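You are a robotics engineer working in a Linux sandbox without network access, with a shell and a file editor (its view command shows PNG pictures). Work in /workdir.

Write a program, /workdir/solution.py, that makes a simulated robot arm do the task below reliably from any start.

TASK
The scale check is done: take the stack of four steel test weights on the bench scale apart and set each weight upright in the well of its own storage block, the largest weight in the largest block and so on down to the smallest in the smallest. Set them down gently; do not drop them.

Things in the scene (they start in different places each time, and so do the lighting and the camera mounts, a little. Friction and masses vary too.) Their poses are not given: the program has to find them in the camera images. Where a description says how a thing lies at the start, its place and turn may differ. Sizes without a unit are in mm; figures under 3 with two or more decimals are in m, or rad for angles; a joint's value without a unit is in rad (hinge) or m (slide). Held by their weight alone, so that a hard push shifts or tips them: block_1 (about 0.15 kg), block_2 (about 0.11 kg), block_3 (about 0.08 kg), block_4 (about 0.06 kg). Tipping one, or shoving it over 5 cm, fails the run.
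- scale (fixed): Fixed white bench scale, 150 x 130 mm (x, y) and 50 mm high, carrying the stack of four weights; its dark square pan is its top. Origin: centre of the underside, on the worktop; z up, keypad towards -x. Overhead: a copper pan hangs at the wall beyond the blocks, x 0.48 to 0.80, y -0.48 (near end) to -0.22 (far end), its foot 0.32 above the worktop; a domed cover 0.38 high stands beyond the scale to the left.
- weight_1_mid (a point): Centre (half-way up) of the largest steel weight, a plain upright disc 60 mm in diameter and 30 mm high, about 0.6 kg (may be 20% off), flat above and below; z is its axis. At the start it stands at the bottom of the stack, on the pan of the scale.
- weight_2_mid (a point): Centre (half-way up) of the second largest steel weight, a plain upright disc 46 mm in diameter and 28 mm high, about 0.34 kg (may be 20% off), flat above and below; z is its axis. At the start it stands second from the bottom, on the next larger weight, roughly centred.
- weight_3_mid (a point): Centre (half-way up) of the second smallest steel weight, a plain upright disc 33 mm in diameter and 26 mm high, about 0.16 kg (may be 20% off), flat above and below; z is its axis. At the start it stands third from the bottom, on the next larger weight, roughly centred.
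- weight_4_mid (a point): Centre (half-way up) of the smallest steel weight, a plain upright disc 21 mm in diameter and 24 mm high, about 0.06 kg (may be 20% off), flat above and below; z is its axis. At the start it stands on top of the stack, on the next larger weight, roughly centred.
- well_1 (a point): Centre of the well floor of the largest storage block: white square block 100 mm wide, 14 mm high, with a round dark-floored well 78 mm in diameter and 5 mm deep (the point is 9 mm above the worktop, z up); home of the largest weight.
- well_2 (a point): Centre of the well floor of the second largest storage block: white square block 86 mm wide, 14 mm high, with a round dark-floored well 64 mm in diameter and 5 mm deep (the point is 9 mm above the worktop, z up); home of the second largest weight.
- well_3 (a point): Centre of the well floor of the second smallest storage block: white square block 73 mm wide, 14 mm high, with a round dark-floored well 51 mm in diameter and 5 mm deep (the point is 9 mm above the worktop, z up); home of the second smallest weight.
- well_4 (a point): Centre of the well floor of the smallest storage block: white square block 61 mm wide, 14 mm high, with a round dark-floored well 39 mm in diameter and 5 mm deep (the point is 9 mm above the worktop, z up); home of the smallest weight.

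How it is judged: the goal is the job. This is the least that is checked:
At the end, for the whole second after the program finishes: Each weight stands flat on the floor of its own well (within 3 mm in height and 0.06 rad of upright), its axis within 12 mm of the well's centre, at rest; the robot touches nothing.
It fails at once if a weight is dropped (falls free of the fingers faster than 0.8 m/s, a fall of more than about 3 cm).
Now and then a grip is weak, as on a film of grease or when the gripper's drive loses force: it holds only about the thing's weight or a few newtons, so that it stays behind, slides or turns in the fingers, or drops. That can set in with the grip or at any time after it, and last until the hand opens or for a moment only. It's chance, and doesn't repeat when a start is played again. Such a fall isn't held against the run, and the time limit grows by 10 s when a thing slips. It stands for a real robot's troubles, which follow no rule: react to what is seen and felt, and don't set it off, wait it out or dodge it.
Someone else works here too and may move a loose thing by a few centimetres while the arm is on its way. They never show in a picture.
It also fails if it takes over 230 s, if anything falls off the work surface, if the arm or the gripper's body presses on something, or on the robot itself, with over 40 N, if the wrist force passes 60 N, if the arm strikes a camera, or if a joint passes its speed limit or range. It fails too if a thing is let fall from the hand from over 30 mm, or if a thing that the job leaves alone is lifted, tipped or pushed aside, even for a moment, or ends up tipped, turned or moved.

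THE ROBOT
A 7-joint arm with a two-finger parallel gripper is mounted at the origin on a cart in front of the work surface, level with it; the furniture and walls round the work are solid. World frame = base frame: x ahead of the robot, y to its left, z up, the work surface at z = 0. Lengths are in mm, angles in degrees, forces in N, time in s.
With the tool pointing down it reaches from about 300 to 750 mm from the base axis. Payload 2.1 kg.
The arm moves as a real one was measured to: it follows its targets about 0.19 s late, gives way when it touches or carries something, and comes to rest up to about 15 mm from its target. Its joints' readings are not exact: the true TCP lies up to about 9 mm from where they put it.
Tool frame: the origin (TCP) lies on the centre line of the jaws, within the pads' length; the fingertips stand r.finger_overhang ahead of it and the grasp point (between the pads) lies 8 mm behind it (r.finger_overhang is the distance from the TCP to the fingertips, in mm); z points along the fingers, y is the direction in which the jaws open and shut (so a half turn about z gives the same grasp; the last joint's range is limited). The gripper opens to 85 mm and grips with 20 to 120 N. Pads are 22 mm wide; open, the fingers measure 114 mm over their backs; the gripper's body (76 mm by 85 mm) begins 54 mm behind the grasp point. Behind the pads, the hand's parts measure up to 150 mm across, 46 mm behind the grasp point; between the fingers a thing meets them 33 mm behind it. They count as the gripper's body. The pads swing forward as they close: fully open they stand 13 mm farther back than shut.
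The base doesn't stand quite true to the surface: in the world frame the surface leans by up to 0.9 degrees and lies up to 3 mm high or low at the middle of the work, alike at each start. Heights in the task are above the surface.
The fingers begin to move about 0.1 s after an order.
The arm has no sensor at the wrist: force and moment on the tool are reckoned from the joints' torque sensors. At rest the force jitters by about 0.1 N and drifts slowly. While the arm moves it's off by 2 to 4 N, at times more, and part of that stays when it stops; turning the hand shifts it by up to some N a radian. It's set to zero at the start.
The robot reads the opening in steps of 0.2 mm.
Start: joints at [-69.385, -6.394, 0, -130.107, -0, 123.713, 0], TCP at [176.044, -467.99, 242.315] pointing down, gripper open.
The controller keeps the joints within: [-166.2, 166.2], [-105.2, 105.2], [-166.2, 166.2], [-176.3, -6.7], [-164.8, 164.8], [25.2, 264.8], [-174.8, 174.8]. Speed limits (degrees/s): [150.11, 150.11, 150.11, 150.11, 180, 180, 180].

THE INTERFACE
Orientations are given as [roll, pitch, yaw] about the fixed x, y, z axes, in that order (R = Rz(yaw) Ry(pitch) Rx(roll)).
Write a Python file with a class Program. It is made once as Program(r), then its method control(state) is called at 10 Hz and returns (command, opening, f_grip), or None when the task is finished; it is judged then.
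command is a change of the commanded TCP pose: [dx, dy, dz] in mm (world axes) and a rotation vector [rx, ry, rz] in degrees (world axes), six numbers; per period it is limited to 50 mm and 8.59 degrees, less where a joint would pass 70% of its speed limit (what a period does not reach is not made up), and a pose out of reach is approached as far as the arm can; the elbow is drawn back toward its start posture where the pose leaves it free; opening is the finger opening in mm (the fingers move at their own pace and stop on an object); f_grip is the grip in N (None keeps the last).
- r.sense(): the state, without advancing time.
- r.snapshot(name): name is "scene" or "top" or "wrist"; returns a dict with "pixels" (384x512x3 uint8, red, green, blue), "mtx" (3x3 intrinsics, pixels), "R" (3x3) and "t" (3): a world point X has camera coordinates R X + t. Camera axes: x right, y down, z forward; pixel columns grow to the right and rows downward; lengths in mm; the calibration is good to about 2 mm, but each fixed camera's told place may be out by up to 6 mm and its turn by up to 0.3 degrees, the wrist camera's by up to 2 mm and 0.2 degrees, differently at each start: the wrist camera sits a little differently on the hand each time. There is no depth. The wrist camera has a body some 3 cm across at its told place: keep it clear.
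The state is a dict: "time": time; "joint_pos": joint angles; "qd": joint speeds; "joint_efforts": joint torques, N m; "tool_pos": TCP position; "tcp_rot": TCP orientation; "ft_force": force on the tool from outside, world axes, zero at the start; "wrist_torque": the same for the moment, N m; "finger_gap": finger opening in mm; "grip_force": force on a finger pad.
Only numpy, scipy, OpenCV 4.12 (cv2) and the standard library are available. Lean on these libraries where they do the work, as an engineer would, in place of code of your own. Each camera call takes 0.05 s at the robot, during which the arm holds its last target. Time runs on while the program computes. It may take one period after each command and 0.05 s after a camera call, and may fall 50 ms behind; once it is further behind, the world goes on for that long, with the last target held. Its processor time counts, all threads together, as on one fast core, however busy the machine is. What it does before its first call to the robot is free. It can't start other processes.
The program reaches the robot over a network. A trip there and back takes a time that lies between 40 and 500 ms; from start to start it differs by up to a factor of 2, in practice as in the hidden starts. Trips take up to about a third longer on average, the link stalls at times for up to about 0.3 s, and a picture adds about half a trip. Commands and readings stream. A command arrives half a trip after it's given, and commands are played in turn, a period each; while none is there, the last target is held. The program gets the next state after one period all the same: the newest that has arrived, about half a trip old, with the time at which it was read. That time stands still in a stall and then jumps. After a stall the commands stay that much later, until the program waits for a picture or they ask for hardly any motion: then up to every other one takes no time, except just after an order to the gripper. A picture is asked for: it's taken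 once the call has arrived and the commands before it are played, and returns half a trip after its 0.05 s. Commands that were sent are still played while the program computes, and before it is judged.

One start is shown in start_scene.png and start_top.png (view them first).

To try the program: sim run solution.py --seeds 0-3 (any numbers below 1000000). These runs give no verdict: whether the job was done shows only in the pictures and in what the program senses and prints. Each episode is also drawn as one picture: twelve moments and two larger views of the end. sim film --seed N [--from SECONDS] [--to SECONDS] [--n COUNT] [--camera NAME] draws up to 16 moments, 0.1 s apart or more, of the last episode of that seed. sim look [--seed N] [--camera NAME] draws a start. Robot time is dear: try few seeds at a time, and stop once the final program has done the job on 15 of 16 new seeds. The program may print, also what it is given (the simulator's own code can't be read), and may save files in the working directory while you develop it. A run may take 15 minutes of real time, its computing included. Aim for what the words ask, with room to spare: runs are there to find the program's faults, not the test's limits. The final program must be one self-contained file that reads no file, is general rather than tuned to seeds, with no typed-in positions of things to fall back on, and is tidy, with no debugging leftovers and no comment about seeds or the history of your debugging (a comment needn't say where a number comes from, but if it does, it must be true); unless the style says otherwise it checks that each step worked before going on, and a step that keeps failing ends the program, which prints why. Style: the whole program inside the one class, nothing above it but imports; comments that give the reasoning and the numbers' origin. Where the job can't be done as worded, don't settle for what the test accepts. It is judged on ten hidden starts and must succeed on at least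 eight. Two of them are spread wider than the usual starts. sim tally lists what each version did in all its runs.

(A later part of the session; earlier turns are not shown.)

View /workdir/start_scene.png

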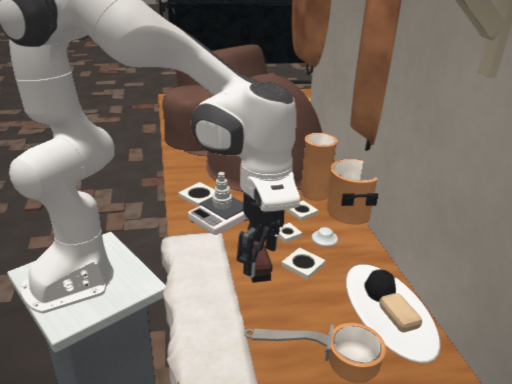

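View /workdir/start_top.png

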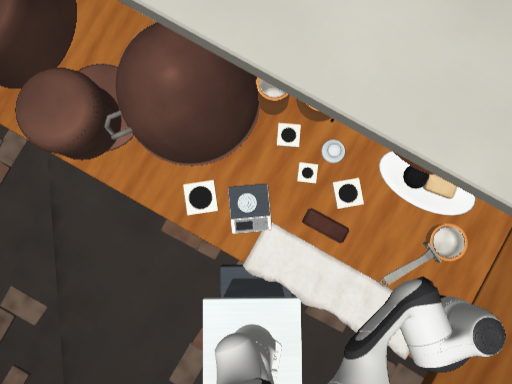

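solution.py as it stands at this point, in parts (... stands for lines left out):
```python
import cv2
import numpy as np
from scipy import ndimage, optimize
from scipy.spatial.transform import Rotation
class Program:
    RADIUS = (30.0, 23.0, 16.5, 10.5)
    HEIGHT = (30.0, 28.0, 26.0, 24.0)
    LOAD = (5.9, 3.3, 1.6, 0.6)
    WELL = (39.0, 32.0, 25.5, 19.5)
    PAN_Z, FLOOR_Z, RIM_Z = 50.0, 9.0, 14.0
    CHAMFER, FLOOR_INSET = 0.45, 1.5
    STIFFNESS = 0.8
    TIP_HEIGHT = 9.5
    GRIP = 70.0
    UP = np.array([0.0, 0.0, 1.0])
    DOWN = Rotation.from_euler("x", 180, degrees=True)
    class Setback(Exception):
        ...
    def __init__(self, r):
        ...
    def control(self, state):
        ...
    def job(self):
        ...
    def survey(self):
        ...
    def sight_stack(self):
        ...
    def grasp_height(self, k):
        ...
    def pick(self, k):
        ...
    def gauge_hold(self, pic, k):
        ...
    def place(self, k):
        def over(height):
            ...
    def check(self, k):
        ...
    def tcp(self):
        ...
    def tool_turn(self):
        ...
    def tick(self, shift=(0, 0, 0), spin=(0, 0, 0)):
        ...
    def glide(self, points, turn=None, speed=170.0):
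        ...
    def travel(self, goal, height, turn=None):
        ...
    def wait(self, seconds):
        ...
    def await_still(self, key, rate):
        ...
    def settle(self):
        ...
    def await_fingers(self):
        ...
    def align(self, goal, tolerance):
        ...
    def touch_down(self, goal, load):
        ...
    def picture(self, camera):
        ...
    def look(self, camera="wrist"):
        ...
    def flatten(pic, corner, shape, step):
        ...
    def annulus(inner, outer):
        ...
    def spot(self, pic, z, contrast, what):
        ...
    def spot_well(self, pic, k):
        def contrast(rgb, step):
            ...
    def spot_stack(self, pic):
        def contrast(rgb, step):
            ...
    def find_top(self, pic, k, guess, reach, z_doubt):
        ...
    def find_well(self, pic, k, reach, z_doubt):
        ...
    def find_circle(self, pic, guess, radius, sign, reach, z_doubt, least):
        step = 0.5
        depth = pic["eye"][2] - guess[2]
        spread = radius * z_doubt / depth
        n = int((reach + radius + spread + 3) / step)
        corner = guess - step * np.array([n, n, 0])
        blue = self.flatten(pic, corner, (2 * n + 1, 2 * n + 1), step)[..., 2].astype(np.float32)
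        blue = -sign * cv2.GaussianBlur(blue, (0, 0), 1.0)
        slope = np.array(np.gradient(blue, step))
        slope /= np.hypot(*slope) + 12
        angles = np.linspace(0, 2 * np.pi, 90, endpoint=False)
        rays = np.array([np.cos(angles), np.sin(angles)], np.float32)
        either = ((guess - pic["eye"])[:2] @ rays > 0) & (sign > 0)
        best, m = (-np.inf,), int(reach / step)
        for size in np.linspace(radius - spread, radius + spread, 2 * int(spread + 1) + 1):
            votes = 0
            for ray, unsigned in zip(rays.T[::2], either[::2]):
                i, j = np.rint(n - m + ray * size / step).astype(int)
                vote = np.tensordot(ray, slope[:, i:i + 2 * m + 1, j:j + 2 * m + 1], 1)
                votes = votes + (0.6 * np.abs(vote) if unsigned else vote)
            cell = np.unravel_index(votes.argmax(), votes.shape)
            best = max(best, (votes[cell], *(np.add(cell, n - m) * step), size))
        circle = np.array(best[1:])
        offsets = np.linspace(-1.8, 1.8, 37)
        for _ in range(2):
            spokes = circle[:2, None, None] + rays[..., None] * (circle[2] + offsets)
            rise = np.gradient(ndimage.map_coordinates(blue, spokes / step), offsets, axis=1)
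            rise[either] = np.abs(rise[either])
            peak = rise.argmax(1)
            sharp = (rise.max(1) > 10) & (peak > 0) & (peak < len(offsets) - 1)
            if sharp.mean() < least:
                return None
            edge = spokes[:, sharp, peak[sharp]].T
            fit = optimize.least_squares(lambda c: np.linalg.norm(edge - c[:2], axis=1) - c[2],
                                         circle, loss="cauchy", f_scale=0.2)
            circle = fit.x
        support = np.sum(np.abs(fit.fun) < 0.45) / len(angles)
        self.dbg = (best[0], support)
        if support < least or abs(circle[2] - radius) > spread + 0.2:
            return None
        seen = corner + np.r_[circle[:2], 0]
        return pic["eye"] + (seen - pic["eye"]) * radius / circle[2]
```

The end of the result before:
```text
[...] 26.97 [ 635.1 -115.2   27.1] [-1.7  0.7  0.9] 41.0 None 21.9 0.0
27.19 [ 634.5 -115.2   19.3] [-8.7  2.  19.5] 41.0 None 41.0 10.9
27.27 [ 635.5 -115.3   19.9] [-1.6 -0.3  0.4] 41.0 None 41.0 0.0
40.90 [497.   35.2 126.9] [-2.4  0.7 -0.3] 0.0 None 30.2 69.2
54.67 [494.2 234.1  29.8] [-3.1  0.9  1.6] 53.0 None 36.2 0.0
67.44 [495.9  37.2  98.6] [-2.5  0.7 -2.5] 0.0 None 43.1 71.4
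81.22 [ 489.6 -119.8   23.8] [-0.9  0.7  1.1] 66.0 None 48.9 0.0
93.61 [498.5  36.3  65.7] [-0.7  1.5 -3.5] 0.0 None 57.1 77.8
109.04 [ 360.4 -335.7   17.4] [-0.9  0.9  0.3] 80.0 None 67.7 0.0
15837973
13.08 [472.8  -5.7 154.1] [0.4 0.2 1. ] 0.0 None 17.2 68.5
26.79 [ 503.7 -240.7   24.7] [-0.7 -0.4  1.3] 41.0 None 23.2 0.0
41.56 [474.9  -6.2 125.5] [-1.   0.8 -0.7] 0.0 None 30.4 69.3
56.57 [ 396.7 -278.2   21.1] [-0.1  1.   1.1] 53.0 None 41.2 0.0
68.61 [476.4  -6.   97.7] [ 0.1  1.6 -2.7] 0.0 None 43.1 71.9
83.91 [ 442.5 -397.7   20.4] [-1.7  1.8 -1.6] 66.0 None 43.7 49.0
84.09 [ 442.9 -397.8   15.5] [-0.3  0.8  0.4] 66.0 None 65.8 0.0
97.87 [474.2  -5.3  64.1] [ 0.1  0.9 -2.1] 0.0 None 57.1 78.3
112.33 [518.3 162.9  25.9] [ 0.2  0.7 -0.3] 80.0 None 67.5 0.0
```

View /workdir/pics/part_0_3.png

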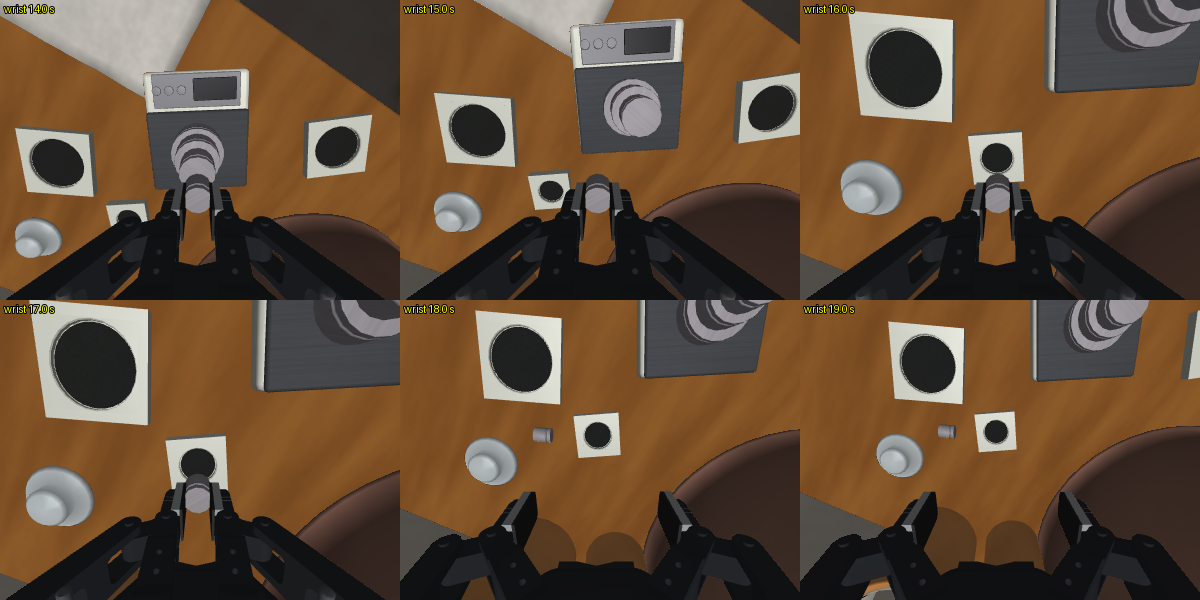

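```bash
cd /workdir; cp solution.py v1.py; cat > solution.py <<'E'
import cv2
import numpy as np
from scipy import ndimage, optimize, spatial
from scipy.spatial.transform import Rotation


class Program:
    """Unstacks four test weights, top one first, and seats each in its own well.

    The top camera gives rough places. All fine work uses the wrist camera: its told
    pose comes from the same joint readings as the TCP, so their error largely cancels.
    Steps are generators that yield one command a period. Lengths are in mm, angles in
    degrees. Index k counts from the largest weight (0) to the smallest (3). The hand's
    attitude is (yaw, lean): its turn about the vertical, and its tilt about the jaw axis.
    """

    # From the task description.
    RADIUS = (30.0, 23.0, 16.5, 10.5)
    HEIGHT = (30.0, 28.0, 26.0, 24.0)
    LOAD = (5.9, 3.3, 1.6, 0.6)  # N
    WELL = (39.0, 32.0, 25.5, 19.5)  # radii: 9 of play all round each weight
    BLOCK = (100.0, 86.0, 73.0, 61.0)
    PAN_Z, FLOOR_Z, RIM_Z = 50.0, 9.0, 14.0
    OPEN = 85.0

    # Measured in wrist pictures: by this much the bright top face and the dark well
    # floor fall short of the stated radii.
    CHAMFER, FLOOR_INSET = 0.45, 1.5
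    STIFFNESS = 0.8  # N/mm, measured by pressing the hand down; gives the sag under load

    TIP_HEIGHT = 9.5  # fingertips above a weight's base: the well's depth, and 4.5 to spare
    GRIP = 70.0  # N; holds four times the heaviest weight at a friction of only 0.2
    LEAN = 37.0  # the most the hand leans; the wrist camera then stays over 50 above the bench
    UP = np.array([0.0, 0.0, 1.0])

    # Map of the bench within the arm's reach: corner (x, y), cells, size of a cell.
    MAP_CORNER, MAP_SHAPE, MAP_STEP = (180.0, -520.0), (400, 694), 1.5

    class Setback(Exception):
        """A step did not work; the message says why."""

    def __init__(self, r):
        self.r = r
        self.state = r.sense()
        self.target = self.tcp()  # the commanded pose: the sum of the commands so far
        self.attitude = np.array([self.state["tcp_rot"][2], 0.0])
        self.home = self.target, self.attitude  # here the arm hides nothing from above
        self.opening = self.OPEN
        self.trips = []  # measured round trips of the network, s
        self.jaw_y = 0.0  # where the wrist camera sees the middle of the jaws, tool y
        self.held = None  # index of the weight in the hand
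        self.span = None  # its width between the pads
        self.hang = None  # its centre in the tool frame
        self.origin = None  # TCP and attitude with which it was taken
        self.mids = []  # weights' centres; None for one that is lost
        self.wells = []  # centres of the well floors
        self.stack = None  # where the stack's axis meets the bench
        self.roomy = []  # places known to have room for the open hand
        self.overview = None  # the first top picture
        self.shift = np.zeros(3)  # from the top camera's coordinates to the arm's
        self.steps = self.job()

    def control(self, state):
        self.state = state
        try:
            return next(self.steps), self.opening, self.GRIP
        except StopIteration:
            print("All four weights stand in their wells.")
        except self.Setback as why:
            print(f"Giving up: {why}.")
        return None

    # ------------------------------------------------------------------ the job

    def job(self):
        yield from self.survey()
        for k in (3, 2, 1, 0):
            yield from self.store(k)
        # Someone else works here, so look over the earlier ones again while time allows.
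        for k in sorted((1, 2, 3), key=lambda j: self.apart(self.wells[j], self.wells[0])):
            if self.state["time"] < 195:
                yield from self.store(k)

    def survey(self):
        """Find everything from above, then tie that view to the arm at the stack."""
        self.overview = self.picture("top")
        wells = [self.spot_well(self.overview, k) for k in range(4)]
        stack = self.spot_stack(self.overview)
        if any(place is None for place in [stack, *wells]):
            raise self.Setback("the top camera does not show the stack and four empty wells")
        stack[2] = 0.0
        levels = self.PAN_Z + np.cumsum(self.HEIGHT) - np.divide(self.HEIGHT, 2)
        mids = [stack + level * self.UP for level in levels]
        for back in (0, 25, -25):
            yield from self.glide([mids[3] + [-back, 0, 60]], (0, 0))
            # The stated errors of camera, arm and bench add up to some 20 on any axis.
            mid = self.find_weight((yield from self.look()), 3, mids[3], 60, 20)
            if mid is not None:
                break
        else:
            raise self.Setback("the wrist camera does not show the top of the stack")
        self.shift = mid - mids[3]
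        self.mids = [place + self.shift for place in mids]
        self.wells = [place + self.shift for place in wells]
        self.stack = stack + self.shift
        self.roomy.append(self.stack)

    def store(self, k):
        """Work on one weight until it is seen standing in its well."""
        trouble = "it does not end up in its well"
        for _ in range(7):
            try:
                yield from self.empty_hand()
                pic = yield from self.visit(k)
                if self.seated(pic, k):
                    return
                mid = self.mids[k]
                if mid is not None and min(self.apart(mid, p) for p in [self.wells[k], *self.roomy]) < 20:
                    yield from self.pick(k, 0.0, self.TIP_HEIGHT, self.OPEN)
                else:
                    yield from self.retrieve(k)
                yield from self.place(k)
            except self.Setback as why:
                trouble = why
                print(f"Weight {k + 1}: {why}.")
        yield from self.empty_hand()
        if not self.seated((yield from self.visit(k)), k):
            raise self.Setback(f"weight {k + 1} keeps failing: {trouble}")

    def visit(self, k):
        """Look at a weight where it should be standing; it counts as lost if it is not."""
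        if self.mids[k] is None:
            return None
        yield from self.travel(self.mids[k] + (self.HEIGHT[k] / 2 + 35) * self.UP, (0, 0))
        pic = yield from self.look()
        self.mids[k] = self.find_weight(pic, k, self.mids[k], 55, 11)
        return pic

    def seated(self, pic, k):
        """Within 6.5 of the centre a weight is clear of the rim, so it stands flat."""
        if self.mids[k] is None or self.apart(self.mids[k], self.wells[k]) > 70:
            return False
        well = self.find_well(pic, k, 6)
        if well is None:
            return False
        self.wells[k] = well
        lift = self.mids[k][2] - self.HEIGHT[k] / 2 - well[2]
        return self.apart(self.mids[k], well) < 6.5 and abs(lift) < 8

    def pick(self, k, yaw, tip_height, opening):
        """Take an upright weight. The last look is from the grasp pose, in case it was moved."""
        self.opening = opening
        rise = tip_height + self.overhang(2 * self.RADIUS[k]) - self.HEIGHT[k] / 2
        offset = rise * self.UP - self.turn((yaw, 0)).apply([0, self.jaw_y, 0])
        for _ in range(4):
            yield from self.descend(self.mids[k] + offset, (yaw, 0))
            self.mids[k] = self.find_weight((yield from self.look()), k, self.mids[k], 45, 8)
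            if self.mids[k] is None:
                raise self.Setback("it is no longer where it was")
            if np.all(np.abs(self.mids[k] + offset - self.tcp()) < (3.5, 3.5, 2.5)):
                break
        else:
            raise self.Setback("the hand does not settle around it")
        yield from self.grasp(k, 2 * self.RADIUS[k])
        gripped = self.hang
        if not self.gauge((yield from self.look())) or self.hang[2] - gripped[2] > 5:
            raise self.Setback("it slid in the fingers")
        self.jaw_y = self.hang[1]

    def place(self, k):
        """Carry the weight to its well, line the two up in one picture and set it down."""
        def over(height):
            return self.tcp_for(self.wells[k] + (height + self.HEIGHT[k] / 2) * self.UP, (0, 0))

        # The camera is behind the hand: from a little beyond the well the weight hides less of it.
        for beyond, height in ((10, 55), (35, 90), (0, 110)):
            yield from self.travel(over(height) + [beyond, 0, 0], (0, 0))
            pic = yield from self.look()
            well = self.find_well(pic, k, 20)
            if well is not None:
                break
        for _ in range(4):
            if well is None:
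                raise self.Setback("its well is not in sight")
            self.wells[k] = well
            self.gauge(pic)
            if np.all(np.abs(over(18) - self.tcp()) < (4, 4, 8)):
                break
            # 18 above the floor clears the rim by more than the arm overshoots.
            yield from self.glide([over(20)], speed=60)
            yield from self.align(over(18), (3, 2.5, 6))
            pic = yield from self.look()
            well = self.find_well(pic, k, 8)
            if well is None:  # the block may have been moved out of sight, under the weight
                yield from self.glide([over(80) + [30, 0, 0]])
                pic = yield from self.look()
                well = self.find_well(pic, k, 12)
        else:
            raise self.Setback("the hand does not settle over its well")
        yield from self.set_down(over(0))

    def descend(self, goal, attitude):
        """Bring the open hand down around a weight, centred before the fingers reach it."""
        above = goal + 38 * self.UP
        if self.apart(goal, self.tcp()) > 7 or not np.allclose(attitude, self.attitude):
            yield from self.travel(above, attitude)
            yield from self.align(above, (4, 4, 10))
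        if self.tcp()[2] > goal[2] + 8:
            # A move ends up to 5 low, so stop short and let align do the rest from above.
            aim = self.target + goal - self.tcp()
            yield from self.glide([np.r_[aim[:2], goal[2] + 4]], speed=40)
        yield from self.align(goal, (2, 2, 1.5))

    def grasp(self, k, span):
        """Shut the fingers, slowly over the last stretch so as not to knock the weight, and lift."""
        for self.opening in [*np.arange(self.opening, span + 10, -12), *np.arange(span + 10, span - 8, -4), 0.0]:
            yield from self.tick()
        yield from self.await_rest("finger_gap")
        self.held, self.span = k, span
        self.origin = self.tcp(), self.attitude
        self.hang = self.tool_turn().inv().apply(self.mids[k] - self.tcp())
        for command in self.glide([self.tcp() + 28 * self.UP], speed=40):
            # Fading pad force means the weight is about to slide; here it can still be put back.
            if self.state["grip_force"] < self.GRIP / 2:
                raise self.Setback("the grip is weak")
            yield command

    def gauge(self, pic):
        """Measure where the upright weight sits in the hand; False if it does not show there."""
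        turn = self.tool_turn()
        mid = self.find_weight(pic, self.held, self.tcp() + turn.apply(self.hang), 15, 14)
        if mid is not None:
            self.hang = turn.inv().apply(mid - self.tcp())
        return mid is not None

    def set_down(self, goal):
        """Lower the weight until it is felt to rest, let go and back away."""
        load, free, trail = self.LOAD[self.held], self.state["ft_force"][2], []
        brisk = self.tcp()[2] - goal[2] - 8  # the last 8 are taken at 9 mm/s
        while True:
            now, here = self.state["time"], self.tcp()
            trail.append((now, here[2]))
            sunk = np.interp(now - 0.3, *np.transpose(trail)) - here[2]
            # In motion the force alone is off by a few N, so the arm must also have stopped.
            if sunk < 0.6 and self.target[2] < here[2] - 5 and self.state["ft_force"][2] - free > 2.5 + load / 2:
                break
            if self.target[2] < goal[2] - 35:
                raise self.Setback("nothing is felt under it")
            step = 1.8 if brisk > 0 else 0.9
            brisk -= step
            yield from self.tick(np.r_[0.06 * (goal - here)[:2], -step])
        # The target is now well below the hand. Take that back, or the hand dips on release.
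        yield from self.tick((here[2] + 1 - self.target[2]) * self.UP)
        for _ in range(2):
            yield from self.tick()
        self.mids[self.held] = self.tcp() + self.tool_turn().apply(self.hang)
        self.held = None
        for self.opening in self.span + np.array([-3, 0, 3, 8, 20]):
            yield from self.tick()
        yield from self.await_rest("finger_gap")
        if self.state["finger_gap"] < self.span + 5:
            yield from self.await_rest("finger_gap")
        yield from self.glide([self.tcp() + 45 * self.UP], speed=70)

    # ------------------------------------------------------------------ recovery

    def empty_hand(self):
        """After a setback, put a weight that is still held back where it came from."""
        if self.held is None:
            return
        place, attitude = self.origin
        yield from self.await_rest("tool_pos")
        if self.apart(place, self.tcp()) > 15:
            yield from self.travel(place + 25 * self.UP, attitude)
            yield from self.align(place + 22 * self.UP, (3, 3, 8))
        yield from self.set_down(place)

    def note_loss(self):
        """A weight that slips out low over its old place or its well is probably standing there."""
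        k, self.held = self.held, None
        self.opening = self.span + 20
        if self.apart(self.tcp(), self.wells[k]) < 20:
            self.mids[k] = self.wells[k] + self.HEIGHT[k] / 2 * self.UP
        elif self.apart(self.tcp(), self.origin[0]) > 15:
            self.mids[k] = None

    def retrieve(self, k):
        """Find a weight that has strayed, and end with it upright in the hand."""
        if self.mids[k] is None:
            places = self.spot_strays((yield from self.look_from_above()), k)
        else:
            places = [self.mids[k]]
        self.mids[k] = None
        for place in places:
            views = yield from self.look_around(place)
            span = np.array([30, 30, 45])
            mid, axis, match = self.fit_cylinder(views, k, np.r_[place[:2], self.stack[2] + 42], span)
            if match > 0.55:
                break
        else:
            raise self.Setback("it is nowhere to be seen")
        self.mids[k] = mid
        yaw, tips, span = self.plan_grip(views, k, axis)
        if axis[2] > np.cos(np.radians(8)):  # so slight a tilt settles when it is let go
            yield from self.pick(k, yaw, tips - mid[2] + self.HEIGHT[k] / 2, span + 20)
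            return
        self.opening = span + 20
        yield from self.descend(np.r_[mid[:2], tips + self.overhang(span)], (yaw, 0))
        axis = self.tool_turn().inv().apply(axis)
        yield from self.grasp(k, span)
        yield from self.stand_up(k, axis)
        yield from self.visit(k)
        if self.mids[k] is None:
            raise self.Setback("it did not stay upright")
        yield from self.pick(k, 0.0, self.TIP_HEIGHT, self.OPEN)

    def look_from_above(self):
        """Take the arm out of the top camera's way, and note any block that has been moved."""
        yield from self.travel(*self.home)
        pic = yield from self.look("top")
        for k in range(4):
            well = self.spot_well(pic, k)
            if well is not None and 8 < self.apart(well, self.wells[k]) < 80:
                self.wells[k] = well
        self.latest = pic
        return pic

    def look_around(self, place):
        """Three wrist pictures of a place, some 100 apart so that they show depth."""
        views = []
        height = self.clear_height(place, place, 160) + 10
        for offset in ((20, -50), (20, 50), (-35, 0)):
            yield from self.travel(np.r_[place[:2] + offset, height], (0, 0))
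            self.opening = self.OPEN
            views.append((yield from self.look()))
        return views

    def plan_grip(self, views, k, axis):
        """Choose the grip from above that has most room: yaw, fingertip height, width."""
        mid, r, h = self.mids[k], self.RADIUS[k], self.HEIGHT[k]
        heading = np.degrees(np.arctan2(axis[1], axis[0]))
        if axis[2] > np.cos(np.radians(8)):
            grips = [(yaw, 2 * r) for yaw in range(0, 180, 15)]
        elif axis[2] > np.cos(np.radians(78)):
            grips = [(heading, 2 * r)]  # across the one diameter that is level
        else:
            grips = [(heading + 90, h), (heading, 2 * r)]  # lying: by its flat ends, or across
        half = self.half_height(k, axis)
        plans = []
        for yaw, span in grips:
            yaw = self.fold(yaw, mid)
            pad = span / 2 + 10
            # The hand's underside after the stated sizes: tool x, tool y, height above the tips.
            quarter = [(x, pad + y, 0) for x in (0, 12) for y in (0, 7, 15)]
            quarter += [(18, pad + 25, 35), (18, 72, 60), (38, 0, 73), (28, 30, 73)]
            hand = np.concatenate([np.multiply(quarter, (i, j, 1)) for i in (-1, 1) for j in (-1, 1)])
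            hand = Rotation.from_euler("z", yaw, degrees=True).apply(hand)
            needs = self.relief(views, mid[:2] + hand[:, :2], k, mid[2] - half) - hand[:, 2] + 2.5
            deepest = mid[2] - 5
            tips = max(deepest, needs.max())
            plans.append((tips + np.mean(needs > deepest), yaw, tips, span))
        _, yaw, tips, span = min(plans, key=lambda plan: plan[0])
        # The relief errs on the high side, so keep 6 of grip; the arm yields if a finger does touch.
        return yaw, min(tips, mid[2] + half - 6), span

    def relief(self, views, points, k, base):
        """Estimated height of whatever stands at some points (x, y) around weight k."""
        bench = np.mean(self.wells, axis=0)[2] - self.FLOOR_Z
        ground = np.c_[points, np.full(len(points), bench)]
        heights = np.full(len(points), bench + self.PAN_Z)  # the scale, or clutter no taller
        if base > bench + self.RIM_Z + 6:  # the weight lies on top of that thing
            heights[:] = base
        for well, width in zip(self.wells, self.BLOCK):
            heights[self.apart(points, well) < width / np.sqrt(2) + 5] = well[2] + self.RIM_Z - self.FLOOR_Z
        for pic in views:
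            heights[self.sample(self.wooden(pic["rgb"]), self.project(pic, ground)) > 0] = bench
        for j, mid in enumerate(self.mids):
            if j != k and mid is not None:
                near = self.apart(points, mid) < self.RADIUS[j] + 4
                heights[near] = np.maximum(heights[near], mid[2] + self.HEIGHT[j] / 2)
        return heights

    def stand_up(self, k, axis):
        """Stand a tilted weight (axis in the tool frame) on bare bench by leaning the hand.

        One lean is too little for a lying weight: that is laid down first, and taken again
        with the hand leaning the other way. Under 20 degrees of tilt then remain, half of
        the 41 at which the slimmest weight topples, so it settles as the fingers part.
        """
        spot, line = self.choose_clearing(k)
        self.roomy.append(spot)
        by_ends = abs(axis[1]) > 0.7
        tilt = np.degrees(np.arctan2(axis[0], -axis[2]))
        if by_ends or abs(tilt) > self.LEAN + 20:
            attitude = (self.fold(line + 90, spot), 0) if by_ends else (line, np.sign(tilt) * 90 - tilt)
            yield from self.rest_on_bench(spot, axis, attitude)
            lying = self.turn(attitude).apply(axis)
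            side = np.sign(lying @ self.turn((line, 0)).apply([1, 0, 0]))
            attitude = (line, side * self.LEAN)
            self.opening = min(2 * self.RADIUS[k] + 30, self.OPEN)
            yield from self.glide([self.mids[k] + (self.RADIUS[k] + 40) * self.UP], attitude)
            pic = yield from self.look()
            mid, _, match = self.fit_cylinder([pic], k, self.mids[k], np.array([25, 25, 3]), lying)
            if match < 0.5:
                raise self.Setback("it rolled away")
            self.mids[k] = mid
            # A leaning pad's corner is 15.4 below the TCP. Gripping 4 towards the weight's top
            # keeps the other corner off the bench afterwards.
            goal = mid + 4 * lying + max(0, 18 - self.RADIUS[k]) * self.UP
            yield from self.descend(goal, attitude)
            axis = self.tool_turn().inv().apply(lying)
            yield from self.grasp(k, 2 * self.RADIUS[k])
            tilt = side * (90 - self.LEAN)
        yield from self.rest_on_bench(spot, axis, (line, -np.clip(tilt, -self.LEAN, self.LEAN)))

    def rest_on_bench(self, spot, axis, attitude):
        half = self.half_height(self.held, self.turn(attitude).apply(axis))
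        goal = self.tcp_for(spot + half * self.UP, attitude)
        if self.apart(goal, self.tcp()) > 40:  # lean only where there is known to be room
            yield from self.travel(goal + 40 * self.UP, (attitude[0], 0))
        yield from self.glide([goal + 22 * self.UP], attitude, speed=60)
        yield from self.await_rest("tool_pos")
        yield from self.set_down(goal)

    def choose_clearing(self, k):
        """A patch of bare bench, and the heading of a line along which the hand can lean both ways."""
        bench = np.mean(self.wells, axis=0)[2] - self.FLOOR_Z
        bare = self.wooden(self.bench_map(self.latest, 0)) > 0
        cells = self.map_points(np.moveaxis(np.indices(self.MAP_SHAPE), 0, -1))
        was_bare = self.wooden(self.bench_map(self.overview, 0)) > 0
        bare |= was_bare & (self.apart(cells, self.mids[k]) < self.RADIUS[k] + 18)
        room = ndimage.distance_transform_edt(bare)[::6, ::6].ravel() * self.MAP_STEP
        spots = cells[::6, ::6].reshape(-1, 2)
        # The tall things stand beyond the blocks and the scale, so the wrist keeps this side of those.
        fence = spatial.ConvexHull(np.array([*self.wells, self.stack, self.home[0], np.zeros(3)])[:, :2]).equations
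        choices = []
        for heading in range(0, 180, 10):
            along = self.turn((heading, 0)).apply([1, 0, 0])[:2]
            nearest = spots + np.outer(np.clip((self.stack[:2] - spots) @ along, -160, 160), along)
            margins = [3 * (room - self.RADIUS[k] - 35), self.apart(nearest, self.stack) - 115]
            for wrist in (spots + 160 * along, spots - 160 * along):  # 160 aside at full lean
                margins += [20 - (wrist @ fence[:, :2].T + fence[:, 2]).max(1), np.hypot(*wrist.T) - 300]
            merit = np.minimum(np.min(margins, axis=0), 25) - 0.02 * self.apart(spots, self.mids[k])
            choices.append((merit.max(), heading, *spots[merit.argmax()]))
        merit, heading, *spot = max(choices)
        if merit < -35:
            raise self.Setback("there is no room to stand it up")
        return np.r_[spot, bench], self.fold(heading, spot)

    # ------------------------------------------------------------------ geometry

    def tcp(self):
        return np.array(self.state["tool_pos"], float)

    def tool_turn(self):
        return Rotation.from_euler("xyz", self.state["tcp_rot"], degrees=True)

    @staticmethod
    def turn(attitude):
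        return Rotation.from_euler("xyz", (180, attitude[1], attitude[0]), degrees=True)

    @staticmethod
    def apart(a, b):
        """Distance seen from above."""
        return np.linalg.norm(a[..., :2] - b[..., :2], axis=-1)

    @staticmethod
    def fold(yaw, place):
        """Of the two yaws that give the same grip, the one with the last joint nearer mid-range."""
        bearing = np.degrees(np.arctan2(place[1], place[0]))
        return bearing + (yaw - bearing + 90) % 180 - 90

    def overhang(self, gap):
        """TCP to fingertips. The power law fits a swinging link that loses 13 when fully open."""
        return self.r.finger_overhang - 13 * (gap / self.OPEN) ** 2.6

    def half_height(self, k, axis):
        return self.HEIGHT[k] / 2 * abs(axis[2]) + self.RADIUS[k] * np.hypot(*axis[:2])

    def tcp_for(self, mid, attitude):
        """The TCP that puts the held weight's centre at mid."""
        return mid - self.turn(attitude).apply(self.hang)

    def clear_height(self, start, end, margin):
        """TCP height that clears the scale, the clutter, and any weight within margin of a route."""
        route = np.linspace(start, end, 40)
        tops = [mid[2] + self.HEIGHT[k] / 2 for k, mid in enumerate(self.mids)
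                if k != self.held and mid is not None and self.apart(route, mid).min() < margin]
        return max([self.stack[2] + self.PAN_Z, *tops]) + 42  # a weight hangs up to 21 below the TCP

    # ------------------------------------------------------------------ motion

    def tick(self, shift=(0, 0, 0), swing=(0, 0)):
        """One period: shift the target, swing the attitude, and watch the hold."""
        before = self.turn(self.attitude)
        self.target, self.attitude = self.target + shift, self.attitude + swing
        yield np.r_[shift, (self.turn(self.attitude) * before.inv()).as_rotvec(degrees=True)]
        # Under full grip the gap reads up to 4 less than the thing's width.
        if self.held is not None and self.state["finger_gap"] < self.span - 10:
            self.note_loss()
            raise self.Setback("it slipped out of the fingers")

    def glide(self, points, attitude=None, speed=170.0):
        """Run the target through some points, easing in and out, allowing for the load's sag."""
        sag = 0 if self.held is None else self.LOAD[self.held] / self.STIFFNESS
        path = np.vstack([self.target, np.array(points) + sag * self.UP])
        along = np.r_[0, np.cumsum(np.linalg.norm(np.diff(path, axis=0), axis=1))]
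        swing = np.zeros(2) if attitude is None else attitude - self.attitude
        seconds = max(along[-1] / speed, *np.abs(swing) / (55, 35)) + 0.3  # degrees/s of yaw and lean
        share = np.linspace(0, 1, int(seconds * 10) + 1)
        share = share ** 2 * (3 - 2 * share)
        stops = np.column_stack([np.interp(share * along[-1], along, axis) for axis in path.T])
        for shift, part in zip(np.diff(stops, axis=0), np.diff(share)):
            yield from self.tick(shift, swing * part)

    def travel(self, goal, attitude):
        """Go up, across and down, no higher than the things on the way demand."""
        start = self.target
        if self.apart(start, goal) < 25 and abs(attitude[0] - self.attitude[0]) < 10:
            route = [np.r_[start[:2], max(start[2], goal[2])]]
        else:
            route = np.linspace(start, goal, 12)
            # Knuckles and camera reach about 95 from the tool's axis.
            needs = np.array([self.clear_height(p, p, 115) for p in route])
            ramps = needs - 0.8 * self.apart(route[:, None], route)
            route[:, 2] = np.maximum(ramps.max(1), goal[2] - 0.8 * self.apart(route, goal))
            if route[0, 2] > start[2] + 40:  # get clear first: the lagging arm cuts corners
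                yield from self.glide(route[:1])
            if not np.allclose(attitude, self.attitude):  # finish turning before going down
                yield from self.glide(route, attitude)
                route = []
        yield from self.glide([*route, goal], attitude)

    def await_rest(self, key):
        """Wait until the commands so far show in the state, and a reading has stopped changing."""
        due = self.state["time"] + np.median(self.trips) + 0.3  # a period, and the arm's 0.19 s
        while self.state["time"] < due:
            yield from self.tick()
        for _ in range(30):
            before = self.state
            yield from self.tick()
            change = np.linalg.norm(np.subtract(self.state[key], before[key]))
            if change < 4 * (self.state["time"] - before["time"]):
                return

    def align(self, goal, tolerance):
        """Joint friction leaves the arm some mm off; add what is missing to the target, and repeat."""
        for _ in range(6):
            yield from self.await_rest("tool_pos")
            miss = goal - self.tcp()
            if np.all(np.abs(miss) < tolerance):
                return
            if np.linalg.norm(self.target - self.tcp()) > 25:  # about 20 N: more than friction and load
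                yield from self.glide([self.tcp() + 40 * self.UP])
                raise self.Setback("the hand is held up by something")
            for _ in range(2):
                yield from self.tick(np.clip(miss, -8, 8) / 2)

    # ------------------------------------------------------------------ pictures

    def picture(self, camera):
        asked = self.state["time"]
        shot = self.r.snapshot(camera)
        self.state = self.r.sense()
        # A picture takes a trip and a half, and a little more for the commands before it.
        self.trips.append(np.clip((self.state["time"] - asked) / 1.8, 0.1, 0.7))
        R, t = np.array(shot["R"]), np.array(shot["t"])
        return {"rgb": shot["pixels"], "P": np.array(shot["mtx"]) @ np.c_[R, t], "eye": -R.T @ t}

    def look(self, camera="wrist"):
        """A picture waits for the commands before it, so idle ones let the arm stop first."""
        for _ in range(5):
            yield from self.tick()
        return self.picture(camera)

    @staticmethod
    def project(pic, points):
        image = points @ pic["P"][:, :3].T + pic["P"][:, 3]
        return image[..., :2] / image[..., 2:]

    @staticmethod
    def sample(image, pixels):
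        grid = np.float32(pixels).reshape(len(pixels), -1, 2)
        return cv2.remap(image, grid, None, cv2.INTER_LINEAR).reshape(pixels.shape[:-1] + image.shape[2:])

    @staticmethod
    def flatten(pic, corner, shape, step):
        """The picture laid on a level plane, rows along x: there level circles are true circles."""
        plane = np.array([[0, step, corner[0]], [step, 0, corner[1]], [0, 0, corner[2]], [0, 0, 1]])
        return cv2.warpPerspective(pic["rgb"], pic["P"] @ plane, shape[::-1],
                                   flags=cv2.WARP_INVERSE_MAP | cv2.INTER_CUBIC, borderMode=cv2.BORDER_REPLICATE)

    @staticmethod
    def wooden(rgb):
        """Mask of the bench's strong orange."""
        return cv2.inRange(cv2.cvtColor(rgb, cv2.COLOR_RGB2HSV), (8, 115, 75), (24, 255, 255))

    @staticmethod
    def steely(rgb):
        """0 to 1: colourless, lighter than a well's floor and duller than the white things."""
        rgb = cv2.GaussianBlur(np.float32(rgb), (0, 0), 0.7)
        light = rgb.max(2)
        colour = 1 - rgb.min(2) / (light + 1)
        light = light / np.percentile(light, 99.7)
        return np.float32(np.clip(np.minimum.reduce([(0.32 - colour) / 0.12, (light - 0.22) / 0.12,
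                                                     (0.98 - light) / 0.06]), 0, 1))

    # ------------------------------------------------------------------ the top camera

    def bench_map(self, pic, z):
        return self.flatten(pic, (*self.MAP_CORNER, z), self.MAP_SHAPE, self.MAP_STEP)

    def map_points(self, cells):
        return self.MAP_STEP * np.asarray(cells) + self.MAP_CORNER + self.shift[:2]

    def annulus(self, inner, outer):
        n = int(outer / self.MAP_STEP) + 1
        distance = np.hypot(*np.mgrid[-n:n + 1, -n:n + 1]) * self.MAP_STEP
        return np.uint8((distance >= inner) & (distance <= outer))

    def peak(self, contrast, z, least):
        cell = np.unravel_index(contrast.argmax(), contrast.shape)
        return np.r_[self.map_points(cell), z + self.shift[2]] if contrast[cell] > least else None

    def spot_well(self, pic, k):
        """All dark inside and all white just outside: only the well of this size is both."""
        rgb, r = self.bench_map(pic, self.FLOOR_Z), self.WELL[k]
        rim = cv2.erode(rgb.min(2), self.annulus(r + 3.5, r + 5))
        floor = cv2.dilate(rgb.max(2), self.annulus(0, r - 5.5))
        # Wells measure 160 grey levels or more of contrast, other things under 60.
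        return self.peak(np.float32(rim) - floor, self.FLOOR_Z, 80)

    def spot_stack(self, pic):
        """A light disc as wide as the largest weight, with dark pan all round it."""
        z, r = self.PAN_Z + self.HEIGHT[0], self.RADIUS[0]
        rgb, disc = self.bench_map(pic, z), self.annulus(0, r - 2)
        steel = cv2.filter2D(rgb.min(2), cv2.CV_32F, disc / disc.sum())
        return self.peak(steel - cv2.dilate(rgb.max(2), self.annulus(r + 6, r + 7.5)), z, 20)

    def spot_strays(self, pic, k):
        """Likely places of a lost weight: where steel has newly appeared, then its well and the scale."""
        now, first = (np.float32(self.bench_map(p, 20)) for p in (pic, self.overview))
        first *= np.median((now + 1) / (first + 1), axis=(0, 1))  # the exposure varies
        change = np.abs(cv2.GaussianBlur(now - first, (0, 0), 1.5)).max(2)
        fresh = self.steely(now) * np.clip(change / 15 - 1, 0, 1)
        cells = self.map_points(np.moveaxis(np.indices(self.MAP_SHAPE), 0, -1))
        for j, mid in enumerate(self.mids):
            if mid is not None:
                fresh[self.apart(cells, mid) < self.RADIUS[j] + 8] = 0
        disc = self.annulus(0, self.RADIUS[k])
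        cover = cv2.filter2D(fresh, -1, disc / disc.sum())
        places = []
        while len(places) < 2 and (place := self.peak(cover, 20, 0.25)) is not None:
            places.append(place)
            cover[self.apart(cells, place) < 45] = 0
        return [*places, self.wells[k], self.stack]

    # ------------------------------------------------------------------ the wrist camera

    def find_weight(self, pic, k, guess, reach, z_doubt):
        """Centre of an upright weight, from the rim of its bright top face; or None."""
        half = self.HEIGHT[k] / 2 * self.UP
        top = self.find_circle(pic, guess + half, self.RADIUS[k] - self.CHAMFER, True, reach, z_doubt, 0.55)
        return None if top is None else top - half

    def find_well(self, pic, k, z_doubt):
        """Centre of a well's dark floor, of which a weight may hide over half; or None."""
        return self.find_circle(pic, self.wells[k], self.WELL[k] - self.FLOOR_INSET, False, 60, z_doubt, 0.33)

    def find_circle(self, pic, guess, radius, bright, reach, z_doubt, least):
        """Centre of a level disc of known radius near guess, if the share `least` of its rim shows.

        Its apparent size gives its distance. The blue channel is used, since in it wood is
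        dark and steel is light.
        """
        step = 0.5
        spread = radius * z_doubt / (pic["eye"][2] - guess[2])
        n, m = int((reach + radius + spread + 3) / step), int(reach / step)
        corner = guess - step * np.array([n, n, 0])
        blue = np.float32(self.flatten(pic, corner, (2 * n + 1, 2 * n + 1), step)[..., 2])
        blue = cv2.GaussianBlur(-blue if bright else blue, (0, 0), 1.0)  # rises outwards at the rim
        slope = np.array(np.gradient(blue, step))
        slope /= np.hypot(*slope) + 12  # all edges well above the noise count alike
        angles = np.linspace(0, 2 * np.pi, 90, endpoint=False)
        rays = np.float32([np.cos(angles), np.sin(angles)])
        # A top face's near rim borders its own dark side; behind the far rim may be anything.
        either = ((guess - pic["eye"])[:2] @ rays > 0) & bright

        candidates = []
        for size in np.linspace(radius - spread, radius + spread, 2 * int(spread + 1) + 1):
            votes = 0
            for ray, unsigned in zip(rays.T[::2], either[::2]):
                i, j = np.rint(n - m + ray * size / step).astype(int)
                vote = np.tensordot(ray, slope[:, i:i + 2 * m + 1, j:j + 2 * m + 1], 1)
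                votes = votes + (0.6 * np.abs(vote) if unsigned else vote)
            cell = np.unravel_index(votes.argmax(), votes.shape)
            candidates.append((votes[cell], *(np.add(cell, n - m) * step), size))
        circle = np.array(max(candidates)[1:])

        # Refine on the steepest point of each spoke; the robust loss ignores what hides the rim.
        offsets = np.linspace(-1.8, 1.8, 37)
        for _ in range(2):
            spokes = circle[:2, None, None] + rays[..., None] * (circle[2] + offsets)
            rise = np.gradient(ndimage.map_coordinates(blue, spokes / step), offsets, axis=1)
            rise[either] = np.abs(rise[either])
            steepest = rise.argmax(1)
            sharp = (rise.max(1) > 8) & (steepest > 0) & (steepest < len(offsets) - 1)
            if sharp.mean() < least:
                return None
            edge = spokes[:, sharp, steepest[sharp]].T
            fit = optimize.least_squares(lambda c: np.linalg.norm(edge - c[:2], axis=1) - c[2],
                                         circle, loss="cauchy", f_scale=0.2)
            circle = fit.x
        support = np.sum(np.abs(fit.fun) < 0.45) / len(angles)
        if support < least or abs(circle[2] - radius) > spread + 0.2:
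            return None
        return pic["eye"] + (corner + np.r_[circle[:2], 0] - pic["eye"]) * radius / circle[2]

    def fit_cylinder(self, views, k, guess, reach, axis=None):
        """Centre, axis and match (0 to 1) of a weight in any pose, or with a known axis."""
        cues = [self.outline_cues(pic["rgb"]) for pic in views]

        def unpack(poses):
            mids = guess + poses[:3].T
            if axis is not None:
                return mids, np.tile(axis, (len(mids), 1))
            return mids, Rotation.from_rotvec(np.c_[poses[3:].T, np.zeros(len(mids))], degrees=True).apply(self.UP)

        def mismatch(poses):
            mids, axes = unpack(poses)
            return -np.mean([self.outline_match(pic, cue, k, mids, axes) for pic, cue in zip(views, cues)], axis=0)

        bounds = [(-d, d) for d in reach] + [(-100, 100)] * (2 if axis is None else 0)
        # Clutter makes false optima, so take the best of several global searches.
        best = min((optimize.differential_evolution(mismatch, bounds, strategy="randtobest1bin", popsize=30,
                                                    maxiter=80, tol=0.003, seed=run, polish=False,
                                                    vectorized=True, updating="deferred")
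                    for run in range(4)), key=lambda fit: fit.fun)
        (mid,), (found,) = unpack(best.x[:, None])
        if found[2] < 0.25:
            found = max((found, -found), key=lambda end: self.groove(views, k, mid, end))
        return mid, found, -best.fun

    def outline_cues(self, rgb):
        """Per pixel: the colour edge's direction (as a doubled angle, strength up to 1), and steeliness."""
        dy, dx = np.gradient(cv2.GaussianBlur(np.float32(rgb), (0, 0), 1.2), axis=(0, 1))
        xx, yy, xy = (dx * dx).sum(2), (dy * dy).sum(2), (dx * dy).sum(2)
        scale = xx + yy + 6 * np.sqrt(xx + yy) + 10
        return np.dstack([(xx - yy) / scale, 2 * xy / scale, self.steely(rgb)])

    def outline_match(self, pic, cues, k, mids, axes):
        """For many poses at once: how far the outline follows edges and has steel inside."""
        r, h = self.RADIUS[k], self.HEIGHT[k]
        sight = pic["eye"] - mids
        along = np.sum(sight * axes, axis=1, keepdims=True)
        front = sight - along * axes
        off_axis = np.linalg.norm(front, axis=1, keepdims=True) + 1e-9
        front /= off_axis
        frame = np.stack([r * front, r * np.cross(axes, front), h / 2 * np.sign(along) * axes], axis=1)
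        limb = np.arccos(np.minimum(r / off_axis, 1))
        # One stroke: round the near rim, down one flank, along the far rim's front, up the other flank.
        angle = np.hstack([limb + np.linspace(0, 2 * np.pi, 21),
                           limb * np.r_[1, 1, np.linspace(1, -1, 11), -1, -1, -1]])
        level = np.r_[np.ones(21), 1 / 3, -1 / 3, -np.ones(11), -1 / 3, 1 / 3, 1]
        shape = np.stack([np.cos(angle), np.sin(angle), np.broadcast_to(level, angle.shape)], axis=-1)
        stroke = self.project(pic, mids[:, None] + shape @ frame)
        middles = (stroke[:, 1:] + stroke[:, :-1]) / 2
        dx, dy = np.moveaxis(np.diff(stroke, axis=1), -1, 0)
        length = np.hypot(dx, dy) + 1e-9
        cue = self.sample(cues, middles)
        edges = np.sum((cue[..., 0] * (dy * dy - dx * dx) - cue[..., 1] * 2 * dx * dy) / length, 1) / length.sum(1)
        centre = self.project(pic, mids)[:, None]
        inside = np.hstack([centre + part * (middles[:, ::2] - centre) for part in (0.35, 0.8)])
        return 0.75 * edges + 0.25 * self.sample(cues, inside)[..., 2].mean(1)

    def groove(self, views, k, mid, end):
        """Strength of the groove near one end of a lying weight: it marks the top."""
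        levels = self.HEIGHT[k] / 2 - np.linspace(2.5, 8.5, 13)
        crest = mid + self.RADIUS[k] * self.UP + np.outer(levels, end)
        return sum(np.ptp(self.sample(np.float32(pic["rgb"][..., 2]), self.project(pic, crest))) for pic in views)
E
cat > wrap.txt <<'E'

import pickle as _pk, time as _tm
np.set_printoptions(precision=1,suppress=True,linewidth=200)
_B=Program
class Program(_B):
    def __init__(s,r):
        s.log=[]; s.pics=[]; s.ev=[]; s.fits=[]; s.dropping=0; s.dropped=0; s.carry=0; super().__init__(r)
    def say(s,*a,show=True):
        t='%.1f '%s.state['time']+' '.join(str(x) for x in a); s.ev.append(t)
        if show: print(t)
    def control(s,st):
        try: o=super().control(st)
        except Exception:
            import traceback; print(traceback.format_exc()); o=None
        s.log.append((st,s.target.copy(),s.opening,s.held))
        if DROP and o is not None:
            g=np.random.default_rng(int(s.tag)); k=g.choice(DROP); frac=g.uniform(.3,1.0)
            if not s.dropped and s.held==k and s.apart(s.target,s.stack)>min(frac,.93)*s.apart(s.wells[k],s.stack): s.dropped=1; s.dropping=3; s.say('INJECT drop',k+1,frac)
            if s.dropping: s.dropping-=1; o=(o[0],2*s.RADIUS[k]+3,o[2])
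        if o is None: s.say('end trip %.2f'%np.median(s.trips))
        if o is None or len(s.log)%300==0 and DROP: _pk.dump((s.log,s.pics,s.ev),open('d/r%s.pkl'%s.tag,'wb'))
        return o
    def picture(s,c):
        p=super().picture(c); s.pics.append((c,p,s.state))
        if len(s.pics)==1: s.tag='%d'%(abs(p['eye'].sum())*1e4%1e5); print('tag',s.tag)
        return p
    def find_circle(s,pic,g,r,sign,*a):
        s.dbg=0; o=super().find_circle(pic,g,r,sign,*a)
        s.say('pic',len(s.pics)-1,'top' if sign else 'well',r,g,o,None if o is None else o-s.tcp(),'%.2f'%s.dbg,show=o is None or V); return o
    def set_down(s,g):
        k=s.held; yield from super().set_down(g); s.say('set down',k+1,s.mids[k],show=V)
    def seated(s,p,k):
        o=super().seated(p,k)
        if o: s.say('seated',k+1,s.mids[k]-s.wells[k]-[0,0,s.HEIGHT[k]/2],show=k not in s.__dict__.setdefault('sn',set())); s.sn.add(k)
        return o
    def fit_cylinder(s,*a):
        o=super().fit_cylinder(*a); s.say('cyl pic',len(s.pics)-1,a[2],o[0],o[1]*100,'%.2f'%o[2])
        _pk.dump((a,o),open('d/c%s_%d.pkl'%(s.tag,len(s.pics)-1),'wb')); return o
    def plan_grip(s,*a):
        o=super().plan_grip(*a); s.say('grip',np.array(o)); return o
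    def choose_clearing(s,*a):
        o=super().choose_clearing(*a); s.say('clearing',*o); return o
    def spot_strays(s,*a):
        o=super().spot_strays(*a); s.say('strays',*o); return o
E
cat > dev.sh <<'E'
#!/bin/bash
F=dev.py; [ -n "$DROP" ] && F=dev_drop.py
(sed 's/        support = np.sum/        self.dbg = support = np.sum/' solution.py; echo "V=${V:-0}; DROP=[$DROP]"; cat wrap.txt) > $F; sim run $F --seeds $1
E
./dev.sh 3; DROP=3,2,1 ./dev.sh 8-10
```

```text
seed 3: ran (132.75 s, 0.38 s of it while the program computed)
  peaks (forces smoothed over 0.04 s; joint_speed as a share of its limit): {'wrist_N': 9.69, 'joint_speed': 0.24}; upsets: ['block_1 was moved 25 mm at 2.7 s']
  printed:
    tag 2639
    27.3 seated 4 [-0.1 -0.2  0.3]
    52.1 seated 3 [ 0.3  0.5 -0.9]
    78.2 seated 2 [ 2.7 -0.1 -0.1]
    105.4 pic 25 well 37.5 [ 489.6 -215.5    3.7] None None 0.42
    Weight 1: the grip is weak.
    119.9 seated 1 [ 3.2 -3.4  0.1]
    All four weights stand in their wells.
    131.2 end trip 0.38
seed 3 drawn, picture: /workdir/pics/film_10_3.png
1 run
seed 8: ran (196.82 s, 1.93 s of it while the program computed)
  peaks (forces smoothed over 0.04 s; joint_speed as a share of its limit): {'wrist_N': 13.4, 'joint_speed': 0.33}; upsets: ['block_1 was moved 16 mm at 155.1 s']
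  printed:
    tag 32929
    31.0 seated 4 [ 1.1 -0.9  4.3]
    56.9 seated 3 [ 0.7 -0.1 -0. ]
    71.3 INJECT drop 2 0.8153353453232774
    Weight 2: it slipped out of the fingers.
    76.2 strays [ 403.7 -257.6   21.1] [ 369.2 -320.6   10.1] [511.7  46.9   1.1]
    85.4 cyl pic 20 [ 403.7 -257.6   43.1] [ 400.7 -260.4    7.2] [ -2.9  -0.1 100. ] 0.85
    85.4 grip [45.   2.2 46. ]
    Weight 2: the grip is weak.
    114.1 cyl pic 25 [ 403.4 -262.9   43.1] [ 404.4 -264.     7.5] [ -2.   -0.1 100. ] 0.85
    114.1 grip [45.   2.5 46. ]
    140.2 seated 2 [-0.2  0.1  0.2]
    169.6 pic 36 well 37.5 [ 668.7 -139.1    4.1] None None 0.42
    195.2 seated 1 [ 1.7 -0.9  0.5]
    All four weights stand in their wells.
    195.2 end trip 0.48
seed 9: stopped at 230.01 s: out of time (230.01 s, 5.28 s of it while the program computed)
  peaks (forces smoothed over 0.04 s; joint_speed as a share of its limit): {'wrist_N': 32.49, 'joint_speed': 0.25}; upsets: ['block_1 was moved 22 mm at 37.3 s']
  printed:
    tag 50898
    31.1 seated 4 [ 2.5 -0.9 -4.1]
    58.1 seated 3 [ 1.  -0.3 -2.8]
    72.1 INJECT drop 2 0.4964184992461778
    Weight 2: it slipped out of the fingers.
    79.0 strays [705.2 -43.3  18.9] [ 177.2 -529.3   18.9] [ 675.2 -131.8    7.9] [502.7   6.2  -1.1]
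    90.4 cyl pic 20 [705.2 -43.3  40.9] [705.1 -44.7  17.5] [ 34.9 -93.7   2.4] 0.79
    90.4 grip [20.4 34.9 28. ]
    Weight 2: the hand is held up by something.
    102.1 pic 21 top 22.55 [705.1 -44.7  31.5] None None 0.00
    108.4 strays [705.2 -43.3  18.9] [ 177.2 -529.3   18.9] [ 675.2 -131.8    7.9] [502.7   6.2  -1.1]
    119.8 cyl pic 25 [705.2 -43.3  40.9] [705.1 -44.6  17.3] [-35.1  93.6  -1.9] 0.79
    119.8 grip [20.5 34.5 28. ]
    Weight 2: the hand is held up by something.
    131.3 pic 26 top 22.55 [705.1 -44.6  31.3] None None 0.00
    137.5 strays [705.2 -43.3  18.9] [ 177.2 -529.3   18.9] [ 675.2 -131.8    7.9] [502.7   6.2  -1.1]
    149.0 cyl pic 30 [705.2 -43.3  40.9] [704.9 -44.7  17.7] [-35.1  93.6  -2.1] 0.79
    149.0 grip [20.5 35.  28. ]
    Weight 2: the hand is held up by something.
    160.4 pic 31 top 22.55 [704.9 -44.7  31.7] None None 0.00
    166.9 strays [705.2 -43.3  18.9] [ 177.2 -529.3   18.9] [ 675.2 -131.8    7.9] [502.7   6.2  -1.1]
    178.5 cyl pic 35 [705.2 -43.3  40.9] [705.  -44.7  17.8] [-35.1  93.6  -1.8] 0.79
    178.5 grip [20.5 35.  28. ]
    Weight 2: the hand is held up by something.
    190.1 pic 36 top 22.55 [705.  -44.7  31.8] None None 0.00
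    196.4 strays [705.2 -43.3  18.9] [ 177.2 -529.3   18.9] [ 675.2 -131.8    7.9] [502.7   6.2  -1.1]
    207.8 cyl pic 40 [705.2 -43.3  40.9] [704.8 -44.8  17.7] [ 35.3 -93.6   2.1] 0.79
    207.8 grip [20.6 35.  28. ]
    Weight 2: the hand is held up by something.
    218.9 pic 41 top 22.55 [704.8 -44.8  31.7] None None 0.00
    225.2 strays [705.2 -43.3  18.9] [ 177.2 -529.3   18.9] [ 675.2 -131.8    7.9] [502.7   6.2  -1.1]
seed 10: ran (171.17 s, 1.2 s of it while the program computed)
  peaks (forces smoothed over 0.04 s; joint_speed as a share of its limit): {'wrist_N': 7.89, 'joint_speed': 0.38}
  printed:
    tag 71571
    32.7 seated 4 [ 1.7 -0.3 -1.4]
    46.7 INJECT drop 3 0.7081040965918594
    Weight 3: it slipped out of the fingers.
    49.6 pic 11 top 16.05 [649.2 -97.3  33.8] None None 0.00
    55.5 strays [511.2 -73.3  18.8] [619.2 -91.3  18.8] [649.2 -97.3   7.8] [536.7   9.2  -1.2]
    66.0 cyl pic 15 [511.2 -73.3  40.8] [513.4 -73.1   7.2] [-7.3  4.1 99.7] 0.83
    66.0 grip [-75.    2.2  33. ]
    102.6 seated 3 [ 1.4 -0.4 -1.1]
    132.5 seated 2 [ 2.4 -0.7 -0.5]
    159.3 seated 1 [2.2 0.1 0.5]
    All four weights stand in their wells.
    169.6 end trip 0.47
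seed 8 drawn, picture: /workdir/pics/film_13_8.png
seed 9 drawn, picture: /workdir/pics/film_13_9.png
seed 10 drawn, picture: /workdir/pics/film_13_10.png
3 run
```

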